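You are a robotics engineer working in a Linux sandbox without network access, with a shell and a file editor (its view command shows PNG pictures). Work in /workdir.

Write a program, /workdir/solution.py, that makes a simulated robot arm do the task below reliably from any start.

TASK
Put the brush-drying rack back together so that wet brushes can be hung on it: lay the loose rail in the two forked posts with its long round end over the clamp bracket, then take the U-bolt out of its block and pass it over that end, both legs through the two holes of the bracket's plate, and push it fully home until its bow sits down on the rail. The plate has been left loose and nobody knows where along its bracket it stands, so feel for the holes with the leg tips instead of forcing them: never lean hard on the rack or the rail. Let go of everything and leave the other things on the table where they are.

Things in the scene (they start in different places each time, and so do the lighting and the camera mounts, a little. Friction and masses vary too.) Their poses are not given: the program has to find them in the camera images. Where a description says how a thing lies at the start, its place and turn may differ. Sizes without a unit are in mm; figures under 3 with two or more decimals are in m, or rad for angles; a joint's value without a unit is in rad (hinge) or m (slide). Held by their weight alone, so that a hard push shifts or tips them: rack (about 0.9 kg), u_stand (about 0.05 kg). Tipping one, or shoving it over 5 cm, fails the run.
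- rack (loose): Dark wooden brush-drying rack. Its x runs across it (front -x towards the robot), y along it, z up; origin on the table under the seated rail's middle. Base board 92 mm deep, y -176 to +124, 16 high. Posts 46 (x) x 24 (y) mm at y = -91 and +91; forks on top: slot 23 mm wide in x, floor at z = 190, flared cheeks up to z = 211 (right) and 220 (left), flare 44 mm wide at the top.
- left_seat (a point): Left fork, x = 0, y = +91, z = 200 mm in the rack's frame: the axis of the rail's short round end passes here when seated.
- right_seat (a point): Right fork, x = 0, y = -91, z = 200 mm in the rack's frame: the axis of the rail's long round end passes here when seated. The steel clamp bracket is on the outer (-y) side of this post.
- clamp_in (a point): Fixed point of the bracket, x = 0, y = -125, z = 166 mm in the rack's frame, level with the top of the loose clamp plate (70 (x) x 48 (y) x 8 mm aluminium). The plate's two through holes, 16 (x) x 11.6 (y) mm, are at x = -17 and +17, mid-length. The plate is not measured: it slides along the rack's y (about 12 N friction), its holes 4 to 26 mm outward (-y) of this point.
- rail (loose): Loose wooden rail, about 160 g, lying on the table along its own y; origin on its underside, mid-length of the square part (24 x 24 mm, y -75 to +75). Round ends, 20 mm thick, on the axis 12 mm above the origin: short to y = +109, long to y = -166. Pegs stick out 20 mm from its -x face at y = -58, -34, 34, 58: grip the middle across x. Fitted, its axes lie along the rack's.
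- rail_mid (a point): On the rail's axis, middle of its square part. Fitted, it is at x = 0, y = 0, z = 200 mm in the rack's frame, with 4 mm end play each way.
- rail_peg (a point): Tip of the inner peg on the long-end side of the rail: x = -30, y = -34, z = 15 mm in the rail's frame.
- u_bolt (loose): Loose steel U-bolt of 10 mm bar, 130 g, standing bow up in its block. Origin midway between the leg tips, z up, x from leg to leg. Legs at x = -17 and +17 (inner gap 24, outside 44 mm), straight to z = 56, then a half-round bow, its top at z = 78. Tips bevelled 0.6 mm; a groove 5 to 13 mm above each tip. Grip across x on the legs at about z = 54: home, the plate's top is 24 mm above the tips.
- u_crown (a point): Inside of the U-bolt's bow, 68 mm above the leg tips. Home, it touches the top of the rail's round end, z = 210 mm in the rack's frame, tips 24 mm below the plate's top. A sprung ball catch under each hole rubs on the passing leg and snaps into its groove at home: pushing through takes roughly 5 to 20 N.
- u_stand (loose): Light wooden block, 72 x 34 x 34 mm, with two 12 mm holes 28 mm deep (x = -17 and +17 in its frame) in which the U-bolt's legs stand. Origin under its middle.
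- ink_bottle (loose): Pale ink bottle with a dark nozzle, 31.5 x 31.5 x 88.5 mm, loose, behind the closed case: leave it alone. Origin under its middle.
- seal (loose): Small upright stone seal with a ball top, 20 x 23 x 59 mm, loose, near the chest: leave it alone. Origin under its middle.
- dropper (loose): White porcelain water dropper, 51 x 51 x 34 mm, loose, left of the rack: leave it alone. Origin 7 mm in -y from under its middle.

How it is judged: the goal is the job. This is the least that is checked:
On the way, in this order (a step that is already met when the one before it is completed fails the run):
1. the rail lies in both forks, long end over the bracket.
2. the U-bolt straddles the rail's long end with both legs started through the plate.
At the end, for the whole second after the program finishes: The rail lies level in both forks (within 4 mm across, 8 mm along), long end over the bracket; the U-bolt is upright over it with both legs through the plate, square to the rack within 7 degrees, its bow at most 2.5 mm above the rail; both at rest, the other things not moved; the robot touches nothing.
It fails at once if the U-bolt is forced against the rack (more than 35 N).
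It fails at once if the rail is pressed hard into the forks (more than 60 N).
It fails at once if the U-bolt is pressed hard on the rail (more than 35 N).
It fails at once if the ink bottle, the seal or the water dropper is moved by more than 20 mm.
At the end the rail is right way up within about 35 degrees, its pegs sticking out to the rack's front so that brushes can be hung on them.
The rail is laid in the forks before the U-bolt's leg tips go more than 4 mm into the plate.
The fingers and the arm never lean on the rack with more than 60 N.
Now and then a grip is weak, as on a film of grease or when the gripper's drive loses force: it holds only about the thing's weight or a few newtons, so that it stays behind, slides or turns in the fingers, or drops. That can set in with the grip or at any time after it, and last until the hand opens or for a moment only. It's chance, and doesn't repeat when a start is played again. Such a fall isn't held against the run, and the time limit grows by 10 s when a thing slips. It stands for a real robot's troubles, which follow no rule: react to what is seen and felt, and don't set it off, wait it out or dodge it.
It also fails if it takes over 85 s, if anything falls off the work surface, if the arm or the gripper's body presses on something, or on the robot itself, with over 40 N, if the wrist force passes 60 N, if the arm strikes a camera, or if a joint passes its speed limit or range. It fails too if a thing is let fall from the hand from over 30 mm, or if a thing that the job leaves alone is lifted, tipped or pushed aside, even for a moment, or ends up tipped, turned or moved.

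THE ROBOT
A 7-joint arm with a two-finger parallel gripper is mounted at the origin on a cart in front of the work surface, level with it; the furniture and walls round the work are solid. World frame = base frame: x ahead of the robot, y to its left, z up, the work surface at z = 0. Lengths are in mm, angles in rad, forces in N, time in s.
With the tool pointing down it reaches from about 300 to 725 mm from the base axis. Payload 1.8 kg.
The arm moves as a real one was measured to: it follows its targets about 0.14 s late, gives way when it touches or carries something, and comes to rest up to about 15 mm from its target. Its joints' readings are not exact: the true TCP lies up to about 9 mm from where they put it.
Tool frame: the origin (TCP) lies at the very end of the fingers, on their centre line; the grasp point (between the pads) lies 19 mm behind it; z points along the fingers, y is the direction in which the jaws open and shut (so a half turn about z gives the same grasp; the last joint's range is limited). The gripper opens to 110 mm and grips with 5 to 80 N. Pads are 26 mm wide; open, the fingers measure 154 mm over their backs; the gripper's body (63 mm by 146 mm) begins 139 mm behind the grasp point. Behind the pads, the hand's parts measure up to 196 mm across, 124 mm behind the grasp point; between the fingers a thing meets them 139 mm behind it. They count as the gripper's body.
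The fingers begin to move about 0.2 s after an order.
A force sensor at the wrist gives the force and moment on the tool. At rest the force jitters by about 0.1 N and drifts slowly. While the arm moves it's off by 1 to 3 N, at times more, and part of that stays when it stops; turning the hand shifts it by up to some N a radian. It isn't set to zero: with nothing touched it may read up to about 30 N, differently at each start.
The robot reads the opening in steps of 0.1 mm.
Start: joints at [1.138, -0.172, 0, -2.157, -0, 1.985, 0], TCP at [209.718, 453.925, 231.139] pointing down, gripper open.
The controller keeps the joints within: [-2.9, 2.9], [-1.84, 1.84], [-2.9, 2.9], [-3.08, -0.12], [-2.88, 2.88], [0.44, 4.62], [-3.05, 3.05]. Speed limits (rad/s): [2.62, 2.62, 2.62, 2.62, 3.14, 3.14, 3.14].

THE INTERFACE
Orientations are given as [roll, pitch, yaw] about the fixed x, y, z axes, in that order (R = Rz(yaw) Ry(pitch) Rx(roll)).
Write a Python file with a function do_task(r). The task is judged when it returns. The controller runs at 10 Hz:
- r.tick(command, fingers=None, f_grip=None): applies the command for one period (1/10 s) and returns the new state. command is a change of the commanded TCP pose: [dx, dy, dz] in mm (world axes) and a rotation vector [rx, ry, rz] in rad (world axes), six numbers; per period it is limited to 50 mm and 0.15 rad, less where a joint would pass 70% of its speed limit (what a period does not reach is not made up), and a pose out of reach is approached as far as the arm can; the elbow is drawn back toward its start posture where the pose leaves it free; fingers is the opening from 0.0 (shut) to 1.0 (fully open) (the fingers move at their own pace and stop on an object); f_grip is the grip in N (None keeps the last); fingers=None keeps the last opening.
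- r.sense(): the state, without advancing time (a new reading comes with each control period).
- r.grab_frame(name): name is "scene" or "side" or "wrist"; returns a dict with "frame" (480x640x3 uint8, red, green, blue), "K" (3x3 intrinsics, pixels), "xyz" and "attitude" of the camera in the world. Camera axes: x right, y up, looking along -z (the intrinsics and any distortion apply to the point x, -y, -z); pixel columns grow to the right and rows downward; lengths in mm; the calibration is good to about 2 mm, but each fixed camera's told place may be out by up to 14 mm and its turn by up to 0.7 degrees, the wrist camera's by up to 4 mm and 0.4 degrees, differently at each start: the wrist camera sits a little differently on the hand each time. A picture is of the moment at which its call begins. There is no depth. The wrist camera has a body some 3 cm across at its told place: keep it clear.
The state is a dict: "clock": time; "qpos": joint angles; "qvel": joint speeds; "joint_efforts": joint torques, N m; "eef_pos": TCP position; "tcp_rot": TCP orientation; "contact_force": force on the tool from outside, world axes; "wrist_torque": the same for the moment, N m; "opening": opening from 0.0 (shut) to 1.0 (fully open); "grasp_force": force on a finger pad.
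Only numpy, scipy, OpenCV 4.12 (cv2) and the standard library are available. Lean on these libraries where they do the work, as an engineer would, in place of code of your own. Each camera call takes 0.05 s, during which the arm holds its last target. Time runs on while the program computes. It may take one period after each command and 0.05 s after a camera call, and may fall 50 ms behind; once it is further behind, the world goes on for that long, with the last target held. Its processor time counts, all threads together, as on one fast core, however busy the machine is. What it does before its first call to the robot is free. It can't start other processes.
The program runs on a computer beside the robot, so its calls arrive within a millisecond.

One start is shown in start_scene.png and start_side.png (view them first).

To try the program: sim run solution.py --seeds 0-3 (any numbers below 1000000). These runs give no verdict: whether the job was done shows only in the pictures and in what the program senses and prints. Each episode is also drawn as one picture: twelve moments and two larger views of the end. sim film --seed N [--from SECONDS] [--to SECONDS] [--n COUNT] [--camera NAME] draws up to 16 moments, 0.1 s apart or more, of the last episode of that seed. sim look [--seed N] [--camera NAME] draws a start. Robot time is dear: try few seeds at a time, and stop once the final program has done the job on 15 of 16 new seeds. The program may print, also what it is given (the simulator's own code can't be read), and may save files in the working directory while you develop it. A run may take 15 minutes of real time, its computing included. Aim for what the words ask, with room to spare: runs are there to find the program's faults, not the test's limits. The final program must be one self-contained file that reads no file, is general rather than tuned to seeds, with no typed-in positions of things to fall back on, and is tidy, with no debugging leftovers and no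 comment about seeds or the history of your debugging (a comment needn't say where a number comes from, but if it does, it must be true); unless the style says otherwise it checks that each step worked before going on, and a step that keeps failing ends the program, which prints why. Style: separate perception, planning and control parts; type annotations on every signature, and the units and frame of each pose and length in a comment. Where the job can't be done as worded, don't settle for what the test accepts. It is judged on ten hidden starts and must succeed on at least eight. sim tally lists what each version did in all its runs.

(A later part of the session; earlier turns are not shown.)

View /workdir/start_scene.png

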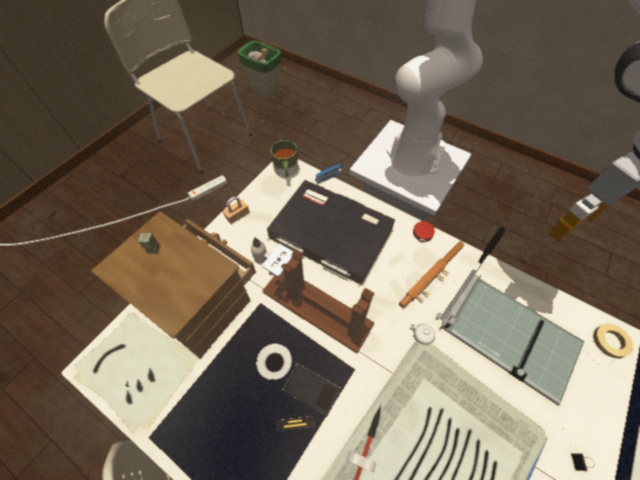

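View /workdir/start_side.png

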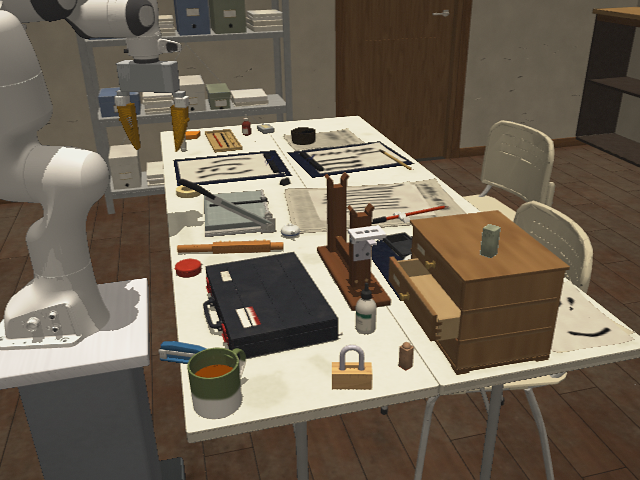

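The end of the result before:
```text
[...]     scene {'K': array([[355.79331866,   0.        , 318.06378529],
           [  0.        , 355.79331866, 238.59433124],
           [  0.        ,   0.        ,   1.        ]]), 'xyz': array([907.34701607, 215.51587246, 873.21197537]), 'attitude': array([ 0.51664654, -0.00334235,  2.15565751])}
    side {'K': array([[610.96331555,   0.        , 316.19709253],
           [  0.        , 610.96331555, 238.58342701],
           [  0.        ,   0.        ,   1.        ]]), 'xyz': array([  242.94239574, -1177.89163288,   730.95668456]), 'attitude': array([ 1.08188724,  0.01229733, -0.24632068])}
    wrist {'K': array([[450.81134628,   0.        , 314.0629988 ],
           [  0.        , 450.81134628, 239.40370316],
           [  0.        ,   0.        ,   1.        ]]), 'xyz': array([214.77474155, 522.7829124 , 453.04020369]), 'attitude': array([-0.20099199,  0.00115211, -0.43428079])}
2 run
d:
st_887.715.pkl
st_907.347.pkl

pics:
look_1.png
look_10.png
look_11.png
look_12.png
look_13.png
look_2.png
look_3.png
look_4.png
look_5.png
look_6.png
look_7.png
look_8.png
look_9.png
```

```bash
cd /workdir; cat > lib.py <<'E'
import numpy as np, cv2, pickle
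from scipy.spatial.transform import Rotation as Rot
def camR(f): return Rot.from_euler('xyz',f['attitude']).as_matrix()@np.diag([1,-1,-1])
def proj(f,P):
    p=(np.atleast_2d(P)-f['xyz'])@camR(f); p=p@f['K'].T; return p[:,:2]/p[:,2:]
def back(f,uv,z):
    d=camR(f)@np.linalg.solve(f['K'],[uv[0],uv[1],1]); return f['xyz']+d*(z-f['xyz'][2])/d[2]
def ortho(f,z,x0=150,x1=800,y0=-500,y1=450,s=1):
    X,Y=np.meshgrid(np.arange(x1,x0,-s),np.arange(y1,y0,-s),indexing='ij')
    uv=proj(f,np.c_[X.ravel(),Y.ravel(),np.full(X.size,z)]).reshape(*X.shape,2).astype('f4')
    return cv2.remap(f['frame'],uv,None,cv2.INTER_LINEAR)
def save(n,im): cv2.imwrite(n,im[...,::-1])
E
python3 -c "
from lib import *
o=pickle.load(open('d/st_887.715.pkl','rb'))
save('a.png',np.hstack([ortho(o['scene'],12),ortho(o['side'],12)]))
f=o['scene']
for uv,z in [((447,241),12),((390,312),12),((256,204),25),((325,315),16),((279,262),166)]: print(back(f,uv,z))
z=lambda im,x,y,w,h,k:cv2.resize(im[y:y+h,x:x+w],None,fx=k,fy=k,interpolation=cv2.INTER_CUBIC)
save('b.png',np.hstack([z(o['side']['frame'],280,155,140,240,4),z(f['frame'],230,150,240,240,4)]))
"
```

View /workdir/a.png

View /workdir/b.png

```text
[245.38710453 233.72665452  12.        ]
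[521.75764912 184.72982647  12.        ]
[ 426.88101273 -304.16062509   25.        ]
[615.15830091  48.15721497  16.        ]
[609.10541004 -78.9242021  166.        ]
```

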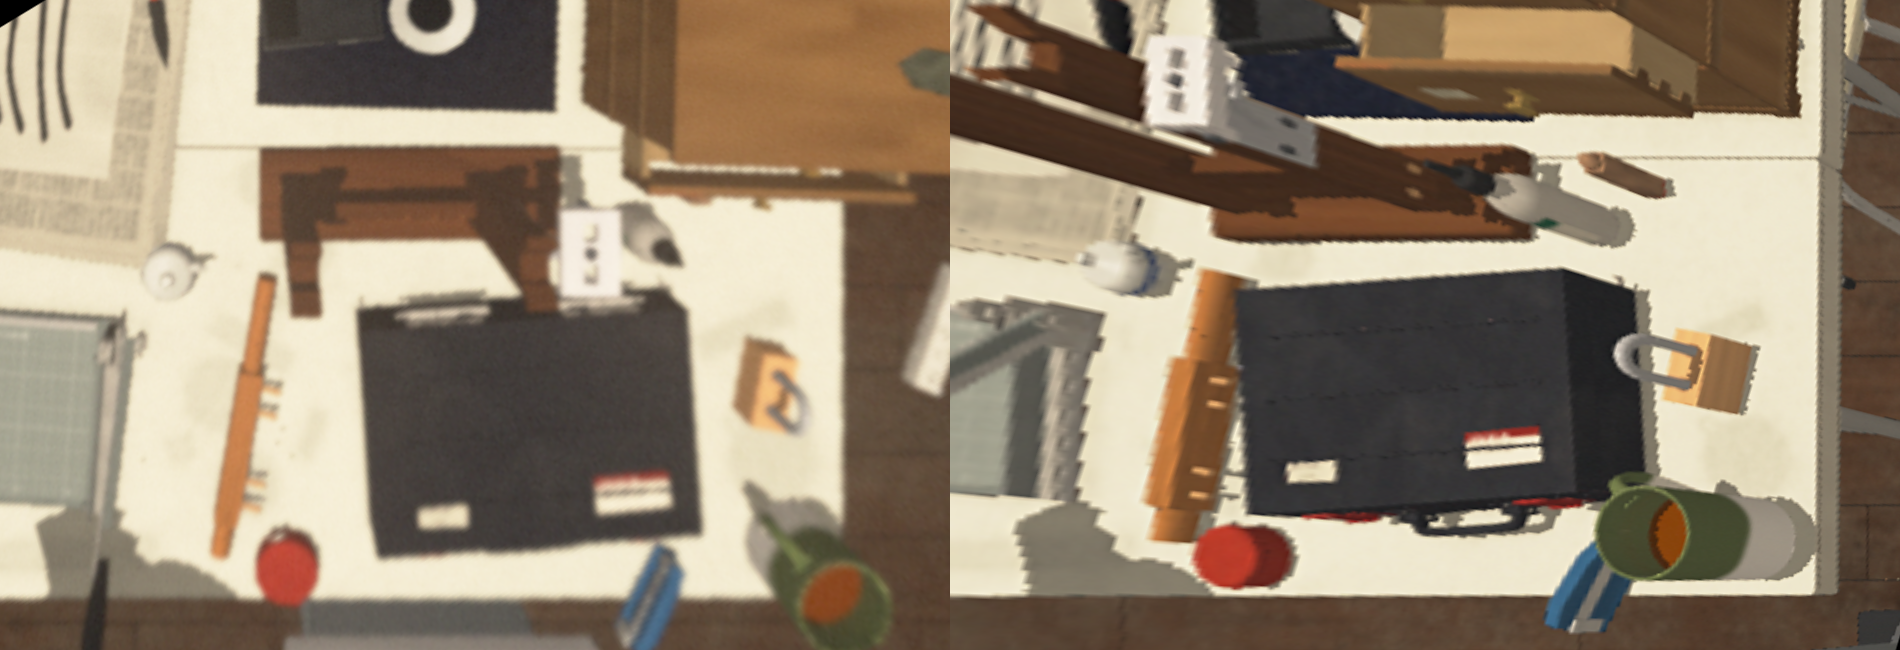

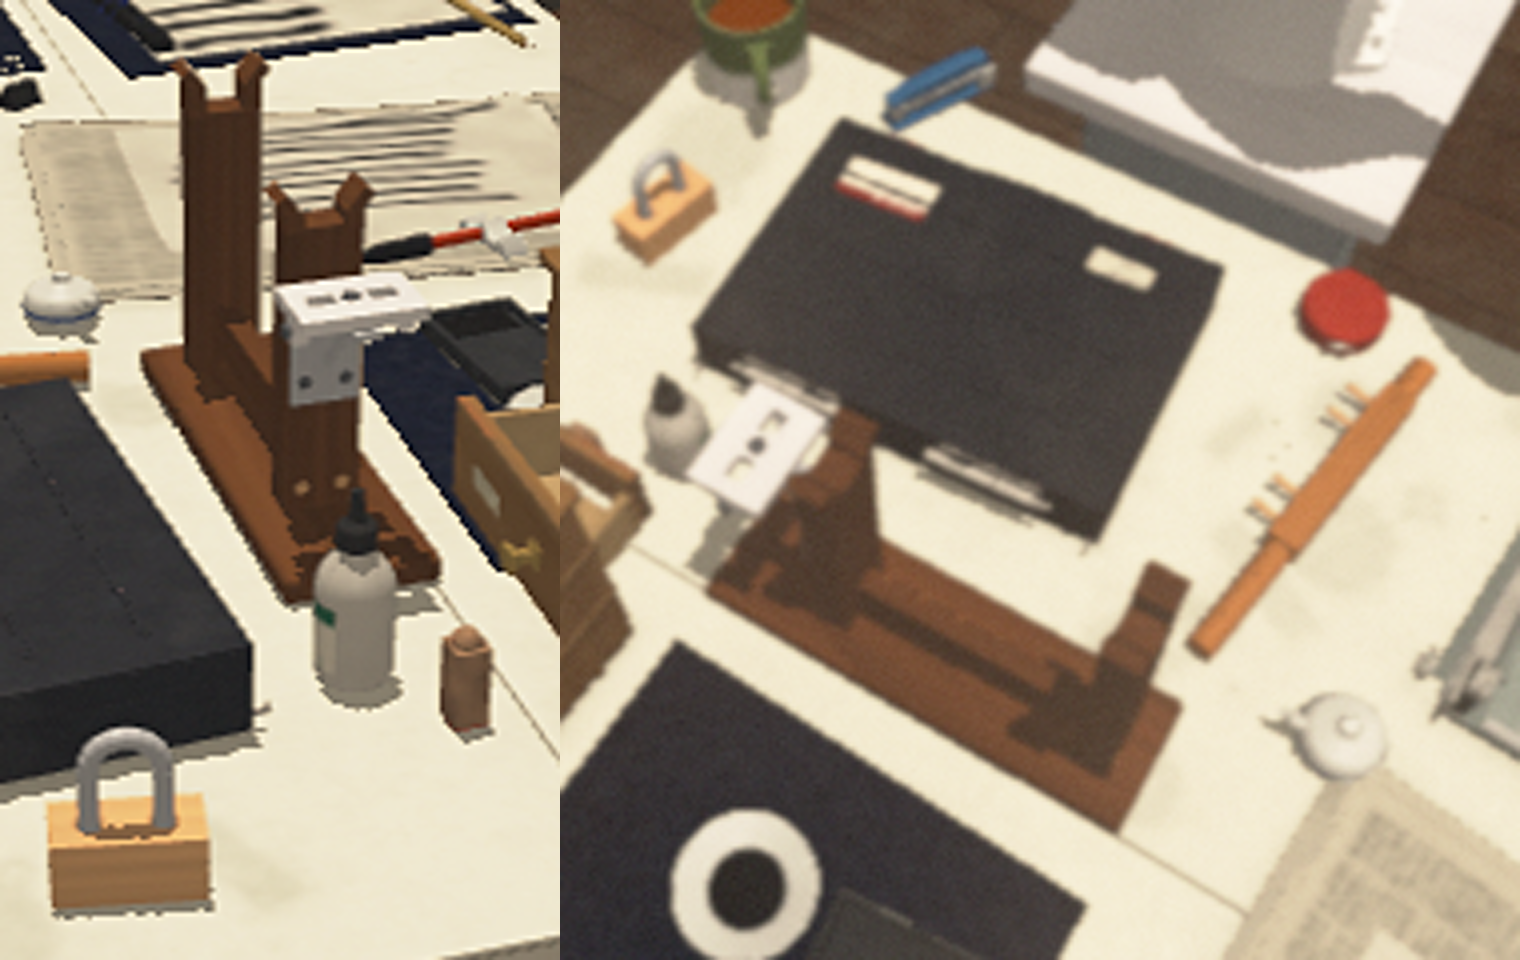

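```bash
cd /workdir; cat > p1.py <<'E'
import numpy as np, pickle
from scipy.spatial.transform import Rotation as Rot
def do_task(r):
    s=r.sense(); log=[]; fr={}
    C={'p':s['eef_pos'].copy(),'R':Rot.from_euler('xyz',s['tcp_rot'])}
    def tick(p,R,**k):
        s=r.tick(np.r_[p-C['p'],(R*C['R'].inv()).as_rotvec()],**k); C['p']=p.copy();C['R']=R
        log.append(dict(s,cp=p.copy(),cr=R.as_rotvec())); return s
    def go(p,yaw,v=250,hold=8):
        p=np.array(p,float);R=Rot.from_euler('xyz',[np.pi,0,yaw]);p0=C['p'];R0=C['R'];w=(R*R0.inv()).as_rotvec()
        n=int(max(np.linalg.norm(p-p0)/v,np.linalg.norm(w)/0.8,.5)*10)+1
        for i in range(1,n+1):
            u=.5-.5*np.cos(np.pi*i/n); tick(p0+u*(p-p0),Rot.from_rotvec(u*w)*R0)
        for i in range(hold): s=tick(p,R)
        print(round(s['clock'],1),p,(s['eef_pos']-p).round(2),np.degrees((Rot.from_euler('xyz',s['tcp_rot'])*R.inv()).as_rotvec()).round(2),s['contact_force'].round(1))
    def snap(n):
        fr[n]={c:r.grab_frame(c) for c in ('wrist','side','scene')}; fr[n]['s']=r.sense()
    snap('start')
    go([358,213,250],-.17);snap('rail250')
    go([358,213,120],-.17);snap('rail120')
    go([358,213,50],-.17);snap('rail50')
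    go([358,213,280],-.17)
    go([606,65,330],-1.57);snap('rack330')
    go([606,65,240],-1.57);snap('rack240')
    go([606,-75,260],-1.57);snap('plate260')
    R=C['R']
    for ax in range(3):
        for sg,n in ((1,12),(-1,24),(1,12)):
            for i in range(n):
                p=C['p'].copy();p[ax]+=sg*.5;tick(p,R)
            for i in range(3): tick(C['p'],R)
    for i in range(15): tick(C['p'],R,fingers=0.4)
    snap('plate260n')
    go([606,-75,205],-1.57);snap('plate205')
    go([606,-75,280],-1.57)
    go([420,-315,250],-1.77);snap('u250')
    go([420,-315,110],-1.77);snap('u110')
    for i in range(12): tick(C['p'],C['R'],fingers=0.0)
    snap('shut')
    pickle.dump((log,fr),open('d/p1.pkl','wb'))
E
sim run p1.py --seeds 0; python3 -c "
from lib import *
log,fr=pickle.load(open('d/p1.pkl','rb'))
im=[v['wrist']['frame'] for k,v in fr.items()]
print(list(fr))
save('a.png',np.vstack([np.hstack(im[1:4]),np.hstack(im[4:7])]))
save('b.png',np.vstack([np.hstack(im[7:10]),np.hstack(im[10:12]+[fr['plate205']['side']['frame']])]))
"
```

View /workdir/a.png

View /workdir/b.png

```text
seed 0: ran (41.77 s, 0.07 s of it while the program computed)
  peaks (forces smoothed over 0.04 s; joint_speed as a share of its limit): {'wrist_N': 3.19, 'joint_speed': 0.34}
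  printed:
    2.6 [358. 213. 250.] [ 5.62  5.48 -3.54] [0.09 0.49 0.87] [ 3.5  3.7 -7.8]
    4.2 [358. 213. 120.] [-1.72 -2.71 -6.31] [-0.84  0.4   0.5 ] [ 3.2  3.7 -7.5]
    5.8 [358. 213.  50.] [-1.98 -2.53 -3.17] [-0.81  0.18  0.08] [ 3.3  3.5 -7.7]
    7.7 [358. 213. 280.] [ 2.31 -0.91 -1.42] [-0.36 -0.68 -0.25] [ 3.4  3.6 -7.7]
    10.3 [606.  65. 330.] [-1.27 -2.99 -4.64] [-0.88 -0.35  1.1 ] [ 2.4  2.2 -7.4]
    11.8 [606.  65. 240.] [ 1.5  -1.85 -7.22] [-0.78  0.67  1.09] [ 2.3  2.3 -7.5]
    13.4 [606. -75. 260.] [ 2.55 -1.93 -7.14] [-0.96 -0.    0.22] [ 2.3  2.3 -7.6]
    33.7 [606. -75. 205.] [-0.2   1.16 -3.97] [0.09 0.58 0.34] [ 2.7  2.5 -7.3]
    35.2 [606. -75. 280.] [ 2.04  1.23 -2.23] [ 0.03 -0.32  0.37] [ 2.4  2.5 -7.4]
    37.4 [ 420. -315.  250.] [ 5.93  1.67 -3.68] [ 0.79  0.57 -0.51] [ 2.1  2.4 -7.6]
    38.9 [ 420. -315.  110.] [-1.55  1.62 -7.91] [-0.16  1.05 -0.39] [ 2.2  2.4 -7.5]
seed 0 drawn, picture: /workdir/pics/film_3_0.png
1 run
['start', 'rail250', 'rail120', 'rail50', 'rack330', 'rack240', 'plate260', 'plate260n', 'plate205', 'u250', 'u110', 'shut']
```

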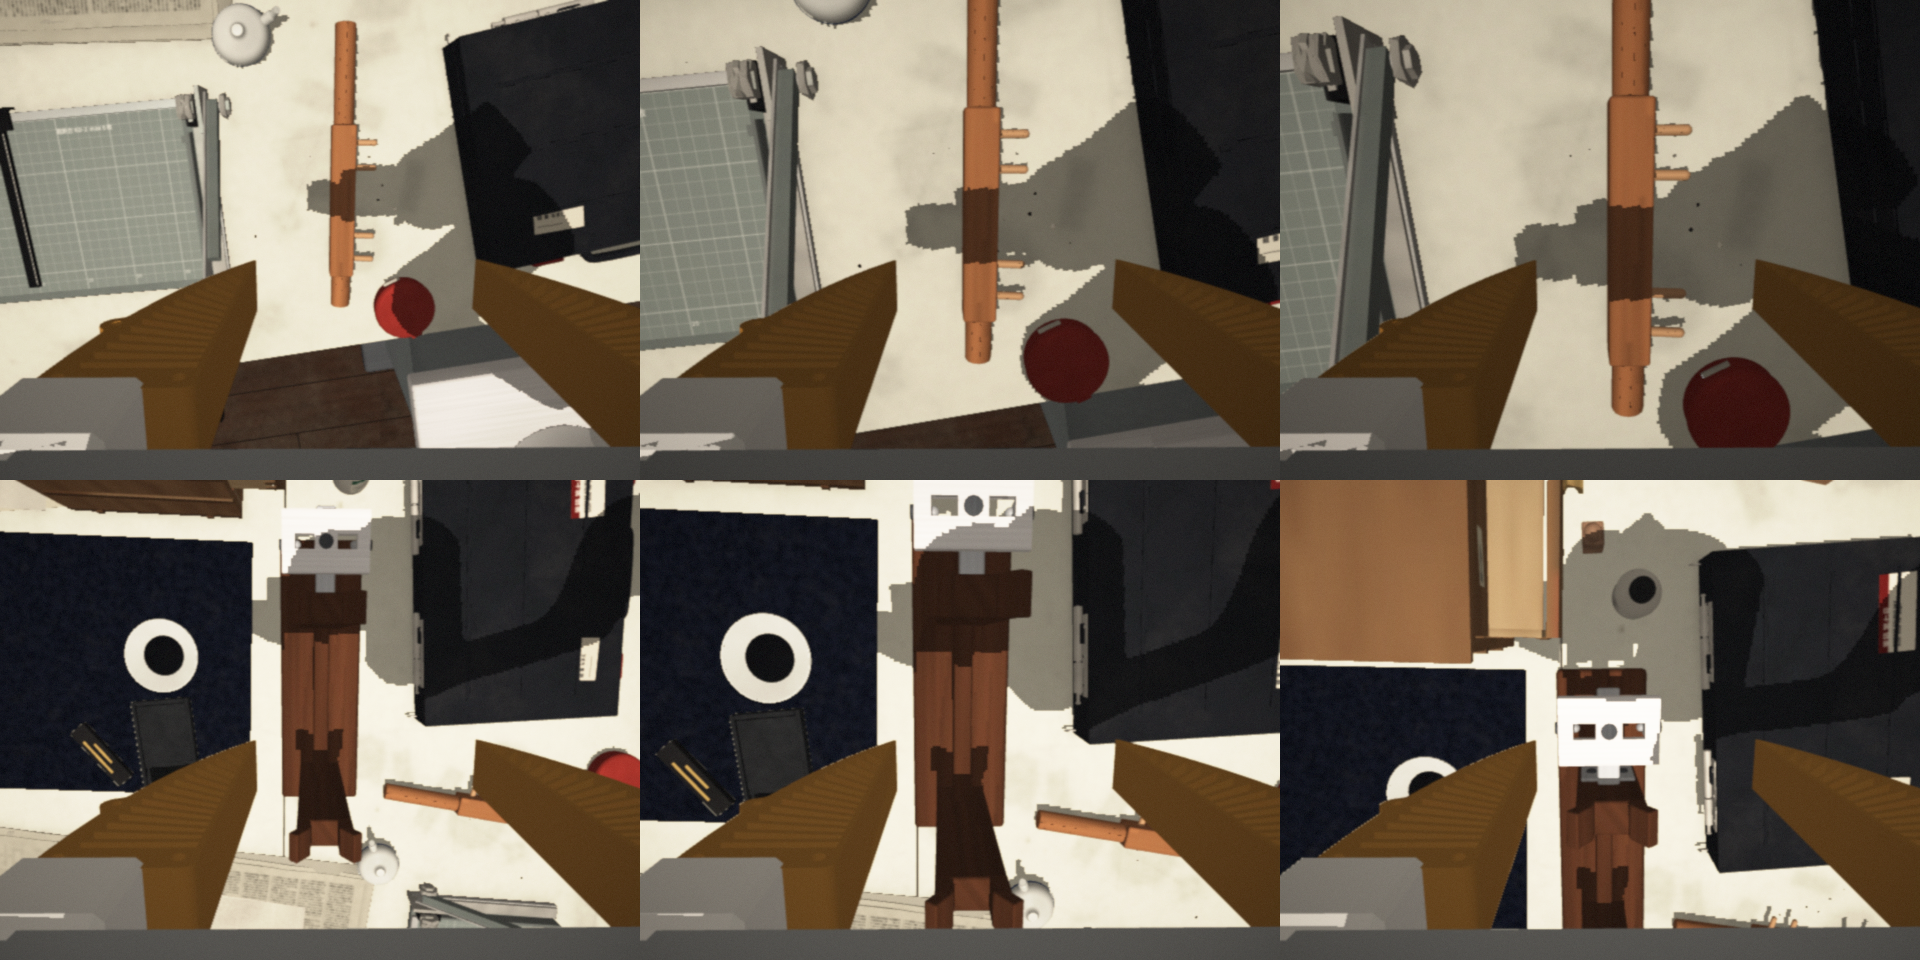

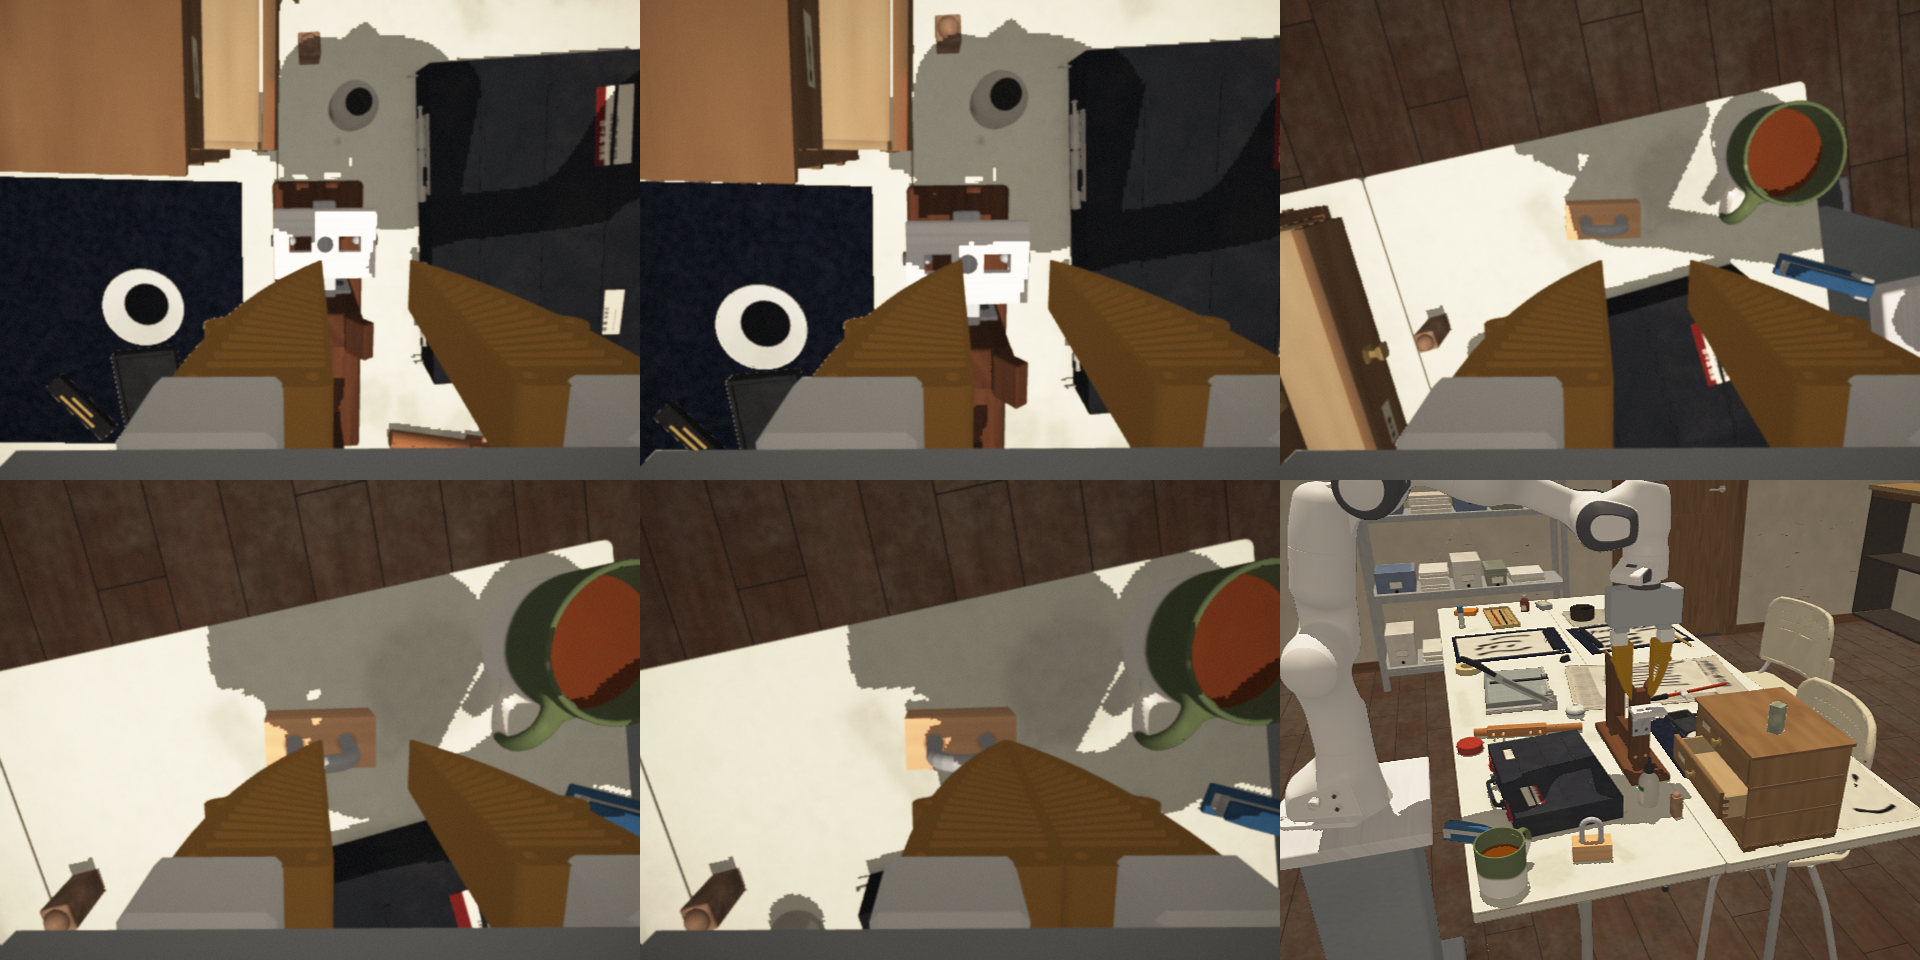

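```bash
cd /workdir; python3 -c "
from lib import *
np.set_printoptions(suppress=True,linewidth=200,precision=2)
log,fr=pickle.load(open('d/p1.pkl','rb'))
q0=None
for i,s in enumerate(log):
  if 11.8<s['clock']<32 and (i%2==0 or s['clock']<13.6):
    if q0 is None or s['clock']<13.5:q0=s['qpos']
    print(round(s['clock'],2),s['cp'],s['eef_pos'],np.degrees((Rot.from_euler('xyz',s['tcp_rot'])*Rot.from_rotvec(s['cr']).inv()).as_rotvec()),(s['qpos']-q0)*1000,s['contact_force'])
for k,v in fr.items():
  s=v['s'];R=Rot.from_euler('xyz',s['tcp_rot']);f=v['wrist']
  print(k,R.inv().apply(f['xyz']-s['eef_pos']),(R.inv()*Rot.from_euler('xyz',f['attitude'])).as_euler('xyz',degrees=True),s['opening'])
print([ (round(s['clock'],1),round(s['opening']*110,1)) for s in log[-13:]])
z=lambda im,x,y,w,h,k:cv2.resize(im[y:y+h,x:x+w],None,fx=k,fy=k,interpolation=cv2.INTER_CUBIC)
save('a.png',np.hstack([z(fr['plate260']['wrist']['frame'],240,180,160,240,4),z(fr['rail120']['wrist']['frame'],200,200,320,240,4)]))
"
```

View /workdir/a.png

```text
11.85 [606.  65. 240.] [607.5   63.15 232.78] [-0.78  0.67  1.09] [0. 0. 0. 0. 0. 0. 0.] [ 2.3   2.33 -7.5 ]
12.1 [606.    55.62 241.34] [607.56  62.7  232.8 ] [-0.75  0.67  1.03] [0. 0. 0. 0. 0. 0. 0.] [ 2.41  3.07 -8.03]
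12.2 [606.  30. 245.] [608.12  58.   233.38] [-0.74  0.62  0.59] [0. 0. 0. 0. 0. 0. 0.] [ 2.55  3.67 -7.03]
12.3 [606.  -5. 250.] [609.7   42.72 235.34] [-0.74  0.45  0.1 ] [0. 0. 0. 0. 0. 0. 0.] [ 1.94  5.78 -8.53]
12.4 [606. -40. 255.] [611.5   12.91 238.77] [-0.85  0.19 -0.1 ] [0. 0. 0. 0. 0. 0. 0.] [ 0.9   5.36 -9.39]
12.5 [606.   -65.62 258.66] [611.27 -26.03 243.36] [-1.03  0.07 -0.31] [0. 0. 0. 0. 0. 0. 0.] [ 1.78  4.25 -8.33]
12.6 [606. -75. 260.] [609.53 -62.08 248.2 ] [-1.19  0.03 -0.58] [0. 0. 0. 0. 0. 0. 0.] [ 2.93  1.59 -6.44]
12.7 [606. -75. 260.] [607.75 -83.61 251.7 ] [-1.19 -0.03 -0.82] [0. 0. 0. 0. 0. 0. 0.] [ 1.72 -1.98 -7.19]
12.8 [606. -75. 260.] [607.27 -88.87 253.12] [-1.17 -0.04 -0.88] [0. 0. 0. 0. 0. 0. 0.] [ 2.17  1.24 -7.3 ]
12.9 [606. -75. 260.] [607.64 -85.24 253.11] [-1.11 -0.02 -0.54] [0. 0. 0. 0. 0. 0. 0.] [ 2.2   2.35 -8.06]
13.0 [606. -75. 260.] [608.14 -80.47 252.97] [-1.03 -0.01 -0.11] [0. 0. 0. 0. 0. 0. 0.] [ 2.6   2.12 -7.53]
13.1 [606. -75. 260.] [608.46 -77.8  252.9 ] [-0.99 -0.    0.14] [0. 0. 0. 0. 0. 0. 0.] [ 2.68  3.1  -7.9 ]
13.2 [606. -75. 260.] [608.54 -77.   252.88] [-0.98 -0.    0.21] [0. 0. 0. 0. 0. 0. 0.] [ 2.46  2.55 -7.39]
13.3 [606. -75. 260.] [608.55 -76.93 252.88] [-0.98 -0.    0.22] [0. 0. 0. 0. 0. 0. 0.] [ 2.36  2.19 -7.93]
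13.4 [606. -75. 260.] [608.55 -76.93 252.86] [-0.96 -0.    0.22] [0. 0. 0. 0. 0. 0. 0.] [ 2.32  2.33 -7.58]
13.75 [607. -75. 260.] [608.55 -76.79 252.77] [-0.89 -0.    0.22] [-7.21 -0.01  7.38 -0.    0.01 -0.    0.01] [ 2.16  2.4  -7.5 ]
13.95 [608. -75. 260.] [608.66 -76.35 252.77] [-0.83 -0.01  0.25] [-13.19  -0.    14.03   0.15   0.01  -0.     0.01] [ 1.96  2.47 -7.52]
14.15 [609. -75. 260.] [609.09 -76.04 253.22] [-0.77 -0.07  0.28] [-19.33   0.    20.69   1.26   0.01  -0.07  -0.01] [ 2.21  2.86 -7.59]
14.35 [610. -75. 260.] [609.47 -75.74 253.84] [-0.72 -0.12  0.3 ] [-25.04   0.    26.9    2.79   0.01  -0.74   0.  ] [ 2.35  2.33 -7.61]
14.55 [611. -75. 260.] [609.79 -75.43 254.44] [-0.67 -0.17  0.33] [-30.29  -0.01  32.65   4.29   0.    -1.54   0.  ] [ 2.37  2.38 -7.64]
14.75 [612. -75. 260.] [610.1  -75.13 255.02] [-0.62 -0.21  0.35] [-35.11  -0.    37.97   5.75   0.01  -2.32  -0.  ] [ 2.22  2.22 -7.64]
14.95 [612. -75. 260.] [610.33 -74.87 255.46] [-0.58 -0.24  0.37] [-39.56  -0.01  42.84   6.84   0.01  -2.91  -0.  ] [ 2.3   2.3  -7.87]
15.15 [611.5 -75.  260. ] [610.36 -74.72 255.47] [-0.54 -0.24  0.38] [-43.74  -0.    47.23   6.97   0.01  -2.99   0.  ] [ 2.03  2.44 -7.76]
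15.35 [610.5 -75.  260. ] [610.29 -74.64 255.42] [-0.5  -0.23  0.38] [-47.65  -0.01  51.22   6.96   0.01  -3.22   0.01] [ 2.4   2.12 -7.66]
15.55 [609.5 -75.  260. ] [610.18 -74.63 255.37] [-0.46 -0.22  0.38] [-51.3   -0.01  54.85   6.96   0.01  -3.52   0.  ] [ 2.3   2.04 -7.9 ]
15.75 [608.5 -75.  260. ] [610.07 -74.61 255.32] [-0.43 -0.2   0.38] [-54.67  -0.    58.21   6.96   0.02  -3.82  -0.  ] [ 2.62  2.19 -7.89]
15.95 [607.5 -75.  260. ] [609.97 -74.59 255.27] [-0.4  -0.19  0.37] [-57.8   -0.    61.33   6.97   0.    -4.12  -0.01] [ 2.49  2.54 -7.68]
16.15 [606.5 -75.  260. ] [609.87 -74.58 255.24] [-0.37 -0.17  0.37] [-60.7   -0.01  64.19   6.98   0.02  -4.43  -0.  ] [ 2.41  2.35 -7.81]
16.35 [605.5 -75.  260. ] [609.75 -74.6  255.18] [-0.34 -0.15  0.36] [-63.41   0.    66.84   6.97   0.01  -4.74  -0.  ] [ 2.44  2.45 -7.64]
16.55 [604.5 -75.  260. ] [609.63 -74.62 255.14] [-0.32 -0.14  0.36] [-65.92   0.    69.28   6.96   0.01  -5.06  -0.  ] [ 2.28  2.65 -7.64]
16.75 [603.5 -75.  260. ] [609.52 -74.64 255.1 ] [-0.29 -0.12  0.35] [-68.25  -0.    71.54   6.96   0.01  -5.37   0.  ] [ 2.26  2.65 -7.68]
16.95 [602.5 -75.  260. ] [609.4  -74.67 255.06] [-0.27 -0.1   0.35] [-70.42  -0.    73.62   6.96   0.01  -5.69   0.  ] [ 2.52  2.35 -7.64]
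17.15 [601.5 -75.  260. ] [609.28 -74.71 255.03] [-0.25 -0.09  0.34] [-72.45  -0.    75.55   6.96   0.01  -6.01  -0.01] [ 2.2   2.31 -7.66]
17.35 [600.5 -75.  260. ] [609.16 -74.76 254.99] [-0.23 -0.07  0.33] [-74.34  -0.    77.32   6.97   0.    -6.33  -0.  ] [ 2.53  2.38 -7.88]
17.55 [600. -75. 260.] [609.05 -74.8  254.96] [-0.22 -0.05  0.32] [-76.1   -0.    78.98   6.97   0.01  -6.64   0.  ] [ 2.54  2.42 -7.91]
17.75 [600. -75. 260.] [609.04 -74.78 254.95] [-0.2  -0.05  0.32] [-77.67  -0.01  80.57   6.97   0.01  -6.69  -0.  ] [ 2.37  2.34 -7.88]
17.95 [601. -75. 260.] [609.05 -74.66 254.94] [-0.19 -0.05  0.33] [-79.03   0.    82.1    6.97   0.01  -6.69   0.  ] [ 2.33  2.55 -7.75]
18.15 [602. -75. 260.] [609.07 -74.46 254.92] [-0.17 -0.05  0.35] [-80.22   0.01  83.6    6.97   0.02  -6.69   0.  ] [ 2.48  2.31 -7.66]
18.35 [603. -75. 260.] [609.09 -74.28 254.93] [-0.16 -0.06  0.36] [-81.3   -0.    84.97   6.97   0.01  -6.69  -0.  ] [ 2.49  2.28 -7.82]
18.55 [604. -75. 260.] [609.12 -74.11 254.93] [-0.15 -0.06  0.38] [-82.3   -0.    86.25   6.97   0.01  -6.69   0.01] [ 2.49  2.38 -7.6 ]
18.75 [605. -75. 260.] [609.13 -73.93 254.92] [-0.14 -0.06  0.39] [-83.2   -0.01  87.43   6.97   0.02  -6.7    0.  ] [ 2.45  2.29 -7.7 ]
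18.95 [606. -75. 260.] [609.15 -73.77 254.91] [-0.13 -0.06  0.41] [-84.02  -0.    88.52   6.97  -0.    -6.69  -0.01] [ 2.53  2.39 -7.84]
19.15 [606. -75. 260.] [609.17 -73.64 254.91] [-0.12 -0.06  0.42] [-84.8    0.    89.5    6.96   0.01  -6.69   0.  ] [ 2.72  2.25 -7.69]
19.35 [606.  -74.5 260. ] [609.17 -73.58 254.91] [-0.11 -0.06  0.42] [-85.57  -0.    90.36   6.97   0.    -6.7    0.  ] [ 2.47  2.23 -7.81]
19.55 [606.  -73.5 260. ] [609.26 -72.91 254.9 ] [-0.1  -0.06  0.48] [-85.78  -0.    91.66   6.96   0.01  -6.68   0.  ] [ 2.5   2.24 -7.97]
19.75 [606.  -72.5 260. ] [609.38 -71.87 254.9 ] [-0.08 -0.06  0.58] [-85.79  -0.01  93.36   6.96   0.    -6.69   0.  ] [ 2.29  2.28 -7.55]
19.95 [606.  -71.5 260. ] [609.48 -70.94 254.89] [-0.07 -0.07  0.67] [-85.77  -0.    94.86   6.97   0.01  -6.7    0.01] [ 2.31  2.12 -7.45]
20.15 [606.  -70.5 260. ] [609.58 -70.07 254.89] [-0.05 -0.07  0.75] [-85.78  -0.    96.28   6.96   0.02  -6.7    0.01] [ 2.67  2.13 -7.36]
20.35 [606.  -69.5 260. ] [609.69 -69.19 254.89] [-0.04 -0.07  0.83] [-85.78   0.    97.72   6.97   0.    -6.69   0.  ] [ 2.37  2.39 -7.74]
20.55 [606. -69. 260.] [609.78 -68.36 254.89] [-0.03 -0.07  0.9 ] [-85.78  -0.01  99.08   6.97   0.    -6.69   0.  ] [ 2.43  2.26 -7.73]
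20.75 [606. -69. 260.] [609.81 -68.09 254.88] [-0.02 -0.07  0.93] [-85.77   0.    99.5    6.96   0.01  -6.69   0.  ] [ 2.71  2.32 -7.65]
20.95 [606. -70. 260.] [609.81 -68.11 254.89] [-0.02 -0.07  0.93] [-85.8   -0.01  99.5    6.97   0.01  -6.7   -0.  ] [ 2.58  2.49 -7.59]
21.15 [606. -71. 260.] [609.75 -68.67 254.89] [-0.02 -0.07  0.87] [-86.72  -0.    99.5    6.97   0.01  -6.69   0.  ] [ 2.74  2.61 -7.63]
21.35 [606. -72. 260.] [609.63 -69.67 254.89] [-0.02 -0.07  0.78] [-88.35  -0.01  99.5    6.96   0.    -6.68  -0.  ] [ 2.41  2.4  -7.48]
21.55 [606. -73. 260.] [609.53 -70.57 254.88] [-0.02 -0.07  0.69] [-89.84   0.    99.5    6.96   0.01  -6.69   0.  ] [ 1.97  2.93 -7.62]
21.75 [606. -74. 260.] [609.43 -71.42 254.89] [-0.02 -0.07  0.62] [-91.23  -0.01  99.5    6.97   0.01  -6.69  -0.  ] [ 2.46  3.17 -7.85]
21.95 [606. -75. 260.] [609.32 -72.29 254.88] [-0.02 -0.07  0.53] [-92.66   0.    99.5    6.96   0.01  -6.69   0.01] [ 2.45  2.66 -7.52]
22.15 [606. -76. 260.] [609.22 -73.18 254.89] [-0.02 -0.07  0.45] [-94.12  -0.    99.5    6.97   0.01  -6.7   -0.  ] [ 2.25  2.74 -7.86]
22.35 [606. -77. 260.] [609.12 -74.05 254.89] [-0.02 -0.07  0.37] [-95.56  -0.    99.5    6.97   0.01  -6.69   0.  ] [ 2.36  3.04 -7.82]
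22.55 [606. -78. 260.] [609.01 -74.94 254.89] [-0.02 -0.07  0.28] [-97.01  -0.01  99.5    6.97   0.01  -6.69   0.01] [ 2.35  2.55 -8.  ]
22.75 [606. -79. 260.] [608.9  -75.83 254.89] [-0.02 -0.07  0.2 ] [-98.47  -0.01  99.5    6.97   0.    -6.69   0.  ] [ 2.47  2.71 -7.69]
22.95 [606. -80. 260.] [608.78 -76.71 254.89] [-0.02 -0.07  0.12] [-99.91  -0.01  99.5    6.96   0.01  -6.69   0.  ] [ 2.26  2.83 -7.63]
23.15 [606. -81. 260.] [608.67 -77.6  254.88] [-0.02 -0.07  0.03] [-101.37   -0.     99.5     6.96    0.02   -6.69   -0.  ] [ 2.47  2.71 -7.67]
23.35 [606. -81. 260.] [608.59 -78.26 254.88] [-0.02 -0.07 -0.03] [-102.47   -0.     99.5     6.96    0.02   -6.69    0.  ] [ 2.54  2.71 -7.65]
23.55 [606.  -80.5 260. ] [608.58 -78.32 254.88] [-0.02 -0.07 -0.03] [-102.57    0.01   99.51    6.97    0.01   -6.69   -0.  ] [ 2.42  2.68 -7.51]
23.75 [606.  -79.5 260. ] [608.58 -78.3  254.89] [-0.02 -0.07 -0.03] [-102.57   -0.     99.54    6.97    0.01   -6.69    0.  ] [ 2.08  2.72 -7.69]
23.95 [606.  -78.5 260. ] [608.65 -77.73 254.88] [-0.01 -0.07  0.02] [-102.56    0.    100.46    6.96    0.01   -6.69    0.  ] [ 2.86  2.49 -7.74]
24.15 [606.  -77.5 260. ] [608.77 -76.77 254.88] [ 0.   -0.07  0.11] [-102.57   -0.    102.03    6.96    0.01   -6.69    0.  ] [ 2.48  2.56 -7.48]
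24.35 [606.  -76.5 260. ] [608.89 -75.92 254.87] [ 0.01 -0.07  0.19] [-102.58    0.    103.44    6.97    0.01   -6.69    0.  ] [ 2.57  2.4  -7.51]
24.55 [606.  -75.5 260. ] [608.99 -75.08 254.87] [ 0.03 -0.08  0.26] [-102.57   -0.    104.78    6.97    0.02   -6.69    0.  ] [ 2.63  2.33 -7.69]
24.75 [606. -75. 260.] [609.09 -74.29 254.88] [ 0.04 -0.08  0.34] [-102.57   -0.    106.08    6.97    0.01   -6.69    0.  ] [ 2.05  2.41 -7.69]
24.95 [606. -75. 260.] [609.11 -74.05 254.87] [ 0.04 -0.08  0.36] [-102.57   -0.01  106.46    6.96    0.01   -6.69    0.  ] [ 2.47  2.37 -7.73]
25.15 [606. -75. 261.] [609.11 -74.06 254.87] [ 0.04 -0.08  0.36] [-102.57   -0.    106.46    6.97    0.01   -6.69    0.01] [ 2.34  2.46 -7.76]
25.35 [606. -75. 262.] [609.11 -74.05 254.87] [ 0.04 -0.08  0.36] [-102.57   -0.    106.47    6.96    0.01   -6.7     0.  ] [ 2.11  2.4  -7.64]
25.55 [606. -75. 263.] [609.11 -74.05 254.87] [ 0.04 -0.08  0.36] [-102.57   -0.    106.46    6.96    0.01   -6.69    0.  ] [ 2.22  2.25 -7.61]
25.75 [606. -75. 264.] [609.15 -74.05 255.01] [ 0.04 -0.08  0.36] [-102.57   -0.    106.47    7.3     0.02   -6.95    0.01] [ 2.18  2.42 -7.35]
25.95 [606. -75. 265.] [609.2  -74.06 255.84] [ 0.04 -0.08  0.36] [-102.57   -0.    106.46    9.43    0.01   -9.1    -0.  ] [ 2.45  2.6  -7.41]
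26.15 [606. -75. 266.] [609.28 -74.07 256.9 ] [ 0.04 -0.08  0.36] [-102.57   -0.01  106.45   12.11    0.01  -11.74    0.  ] [ 2.52  2.13 -7.68]
26.35 [606. -75. 266.] [609.39 -74.08 257.63] [ 0.04 -0.09  0.36] [-102.57   -0.01  106.46   13.95    0.01  -13.41   -0.  ] [ 2.5  2.3 -7.7]
26.55 [606.  -75.  265.5] [609.4  -74.08 257.7 ] [ 0.04 -0.09  0.36] [-102.57   -0.    106.46   14.11    0.01  -13.55    0.01] [ 2.35  2.17 -7.98]
26.75 [606.  -75.  264.5] [609.4  -74.08 257.7 ] [ 0.04 -0.09  0.36] [-102.57   -0.    106.46   14.11    0.01  -13.55   -0.  ] [ 2.34  2.4  -7.78]
26.95 [606.  -75.  263.5] [609.4  -74.09 257.7 ] [ 0.04 -0.09  0.36] [-102.58   -0.01  106.46   14.11   -0.    -13.55   -0.  ] [ 2.22  2.17 -7.82]
27.15 [606.  -75.  262.5] [609.4  -74.08 257.7 ] [ 0.04 -0.09  0.36] [-102.57   -0.    106.46   14.11    0.    -13.55   -0.  ] [ 2.37  2.34 -7.7 ]
27.35 [606.  -75.  261.5] [609.4  -74.08 257.7 ] [ 0.04 -0.09  0.36] [-102.57   -0.01  106.46   14.11    0.01  -13.55   -0.  ] [ 2.42  2.16 -7.9 ]
27.55 [606.  -75.  260.5] [609.4  -74.08 257.69] [ 0.04 -0.09  0.36] [-102.57   -0.    106.45   14.1     0.01  -13.55    0.01] [ 2.19  2.34 -7.74]
27.75 [606.  -75.  259.5] [609.4  -74.08 257.69] [ 0.04 -0.09  0.36] [-102.57   -0.    106.46   14.11    0.01  -13.55    0.  ] [ 2.28  2.29 -7.76]
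27.95 [606.  -75.  258.5] [609.4  -74.08 257.69] [ 0.04 -0.09  0.36] [-102.57    0.01  106.46   14.1     0.01  -13.55    0.  ] [ 2.45  2.19 -7.56]
28.15 [606.  -75.  257.5] [609.2  -74.05 257.43] [ 0.05 -0.06  0.36] [-102.57   -0.    106.46   13.56    0.02  -13.54    0.  ] [ 2.64  2.39 -8.16]
28.35 [606.  -75.  256.5] [608.53 -73.98 256.57] [0.06 0.04 0.36] [-102.57    0.    106.45   11.77    0.01  -13.55    0.  ] [ 2.33  2.45 -7.76]
28.55 [606.  -75.  255.5] [607.83 -73.89 255.66] [0.07 0.15 0.36] [-102.57    0.01  106.46    9.88    0.01  -13.55   -0.  ] [ 2.52  2.39 -7.93]
28.75 [606.  -75.  254.5] [607.17 -73.81 254.82] [0.08 0.25 0.36] [-102.57    0.    106.46    8.11    0.01  -13.55    0.01] [ 2.17  2.42 -7.53]
28.95 [606. -75. 254.] [606.53 -73.74 254.01] [0.1  0.35 0.36] [-102.57   -0.    106.46    6.41    0.01  -13.55   -0.  ] [ 2.58  2.71 -7.57]
29.15 [606. -75. 254.] [606.31 -73.71 253.73] [0.1  0.38 0.36] [-102.58   -0.    106.46    5.83    0.    -13.55   -0.01] [ 2.58  2.38 -7.6 ]
29.35 [606. -75. 255.] [606.32 -73.71 253.74] [0.1  0.38 0.36] [-102.57   -0.    106.46    5.84    0.01  -13.55    0.01] [ 2.59  2.57 -7.26]
29.55 [606. -75. 256.] [606.32 -73.71 253.73] [0.1  0.38 0.36] [-102.57    0.    106.47    5.83    0.01  -13.54    0.01] [ 2.47  2.44 -7.63]
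29.75 [606. -75. 257.] [606.32 -73.7  253.73] [0.1  0.38 0.36] [-102.57   -0.01  106.47    5.83    0.01  -13.56    0.  ] [ 2.67  2.61 -7.57]
29.95 [606. -75. 258.] [606.32 -73.71 253.74] [0.1  0.38 0.36] [-102.57   -0.01  106.46    5.84    0.01  -13.56    0.  ] [ 2.42  2.41 -7.69]
30.15 [606. -75. 259.] [606.32 -73.71 253.73] [0.1  0.38 0.36] [-102.58   -0.    106.46    5.83    0.    -13.54    0.01] [ 2.37  2.29 -7.49]
30.35 [606. -75. 260.] [606.31 -73.71 253.73] [0.1  0.38 0.36] [-102.57   -0.    106.46    5.83    0.01  -13.55    0.  ] [ 2.55  2.55 -7.73]
30.55 [606. -75. 260.] [606.32 -73.71 253.73] [0.1  0.38 0.36] [-102.57   -0.    106.46    5.84    0.    -13.55   -0.  ] [ 2.48  2.15 -7.65]
30.75 [606. -75. 260.] [606.31 -73.71 253.73] [0.1  0.38 0.36] [-102.57   -0.    106.46    5.83    0.01  -13.55    0.01] [ 2.44  2.49 -7.51]
30.95 [606. -75. 260.] [606.32 -73.7  253.73] [0.1  0.38 0.36] [-102.57    0.    106.47    5.84    0.    -13.55    0.  ] [ 2.4   2.44 -7.35]
31.15 [606. -75. 260.] [606.32 -73.71 253.73] [0.1  0.38 0.36] [-102.57    0.    106.46    5.84    0.01  -13.55    0.01] [ 2.49  2.38 -7.43]
31.35 [606. -75. 260.] [606.32 -73.71 253.73] [0.1  0.38 0.36] [-102.57    0.    106.46    5.84    0.02  -13.55    0.01] [ 2.5   2.53 -7.61]
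31.55 [606. -75. 260.] [606.32 -73.71 253.74] [0.1  0.38 0.36] [-102.56   -0.01  106.46    5.84    0.01  -13.55    0.  ] [ 2.58  2.38 -7.39]
31.75 [606. -75. 260.] [606.32 -73.71 253.73] [0.1  0.38 0.36] [-102.57   -0.01  106.47    5.83    0.01  -13.55   -0.01] [ 2.4   2.63 -7.61]
31.95 [606. -75. 260.] [606.32 -73.71 253.74] [0.1  0.38 0.36] [-102.57   -0.01  106.46    5.84    0.01  -13.55    0.  ] [ 2.31  2.62 -7.5 ]
start [  64.37  -24.83 -222.09] [168.49  -0.06  90.03] 1.0004343891402716
rail250 [  64.34  -25.   -222.  ] [168.42  -0.14  89.98] 1.0004343891402716
rail120 [  64.36  -24.86 -222.03] [168.47  -0.08  90.02] 1.0004343891402716
rail50 [  64.37  -24.83 -222.07] [168.49  -0.06  90.02] 1.0004343891402716
rack330 [  64.33  -24.82 -222.16] [168.53  -0.06  90.03] 1.0004343891402716
rack240 [  64.38  -24.83 -222.13] [168.52  -0.06  90.03] 1.0004343891402716
plate260 [  64.22  -24.85 -222.16] [168.53  -0.06  90.03] 1.0004343891402716
plate260n [  64.37  -24.83 -222.08] [168.49  -0.06  90.03] 0.39996380090497735
plate205 [  64.36  -24.84 -222.09] [168.49  -0.06  90.03] 0.39996380090497735
u250 [  64.28  -24.91 -222.  ] [168.46  -0.06  90.01] 0.39996380090497735
u110 [  64.38  -24.83 -222.1 ] [168.5   -0.05  90.03] 0.39996380090497735
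shut [  64.35  -24.84 -222.1 ] [168.5   -0.05  90.03] 0.004199095022624434
[(38.9, 44.0), (39.1, 44.0), (39.2, 44.0), (39.4, 18.1), (39.5, 2.2), (39.5, 0.5), (39.6, 0.5), (39.8, 0.5), (39.9, 0.5), (40.0, 0.5), (40.0, 0.5), (40.1, 0.5), (40.2, 0.5)]
```

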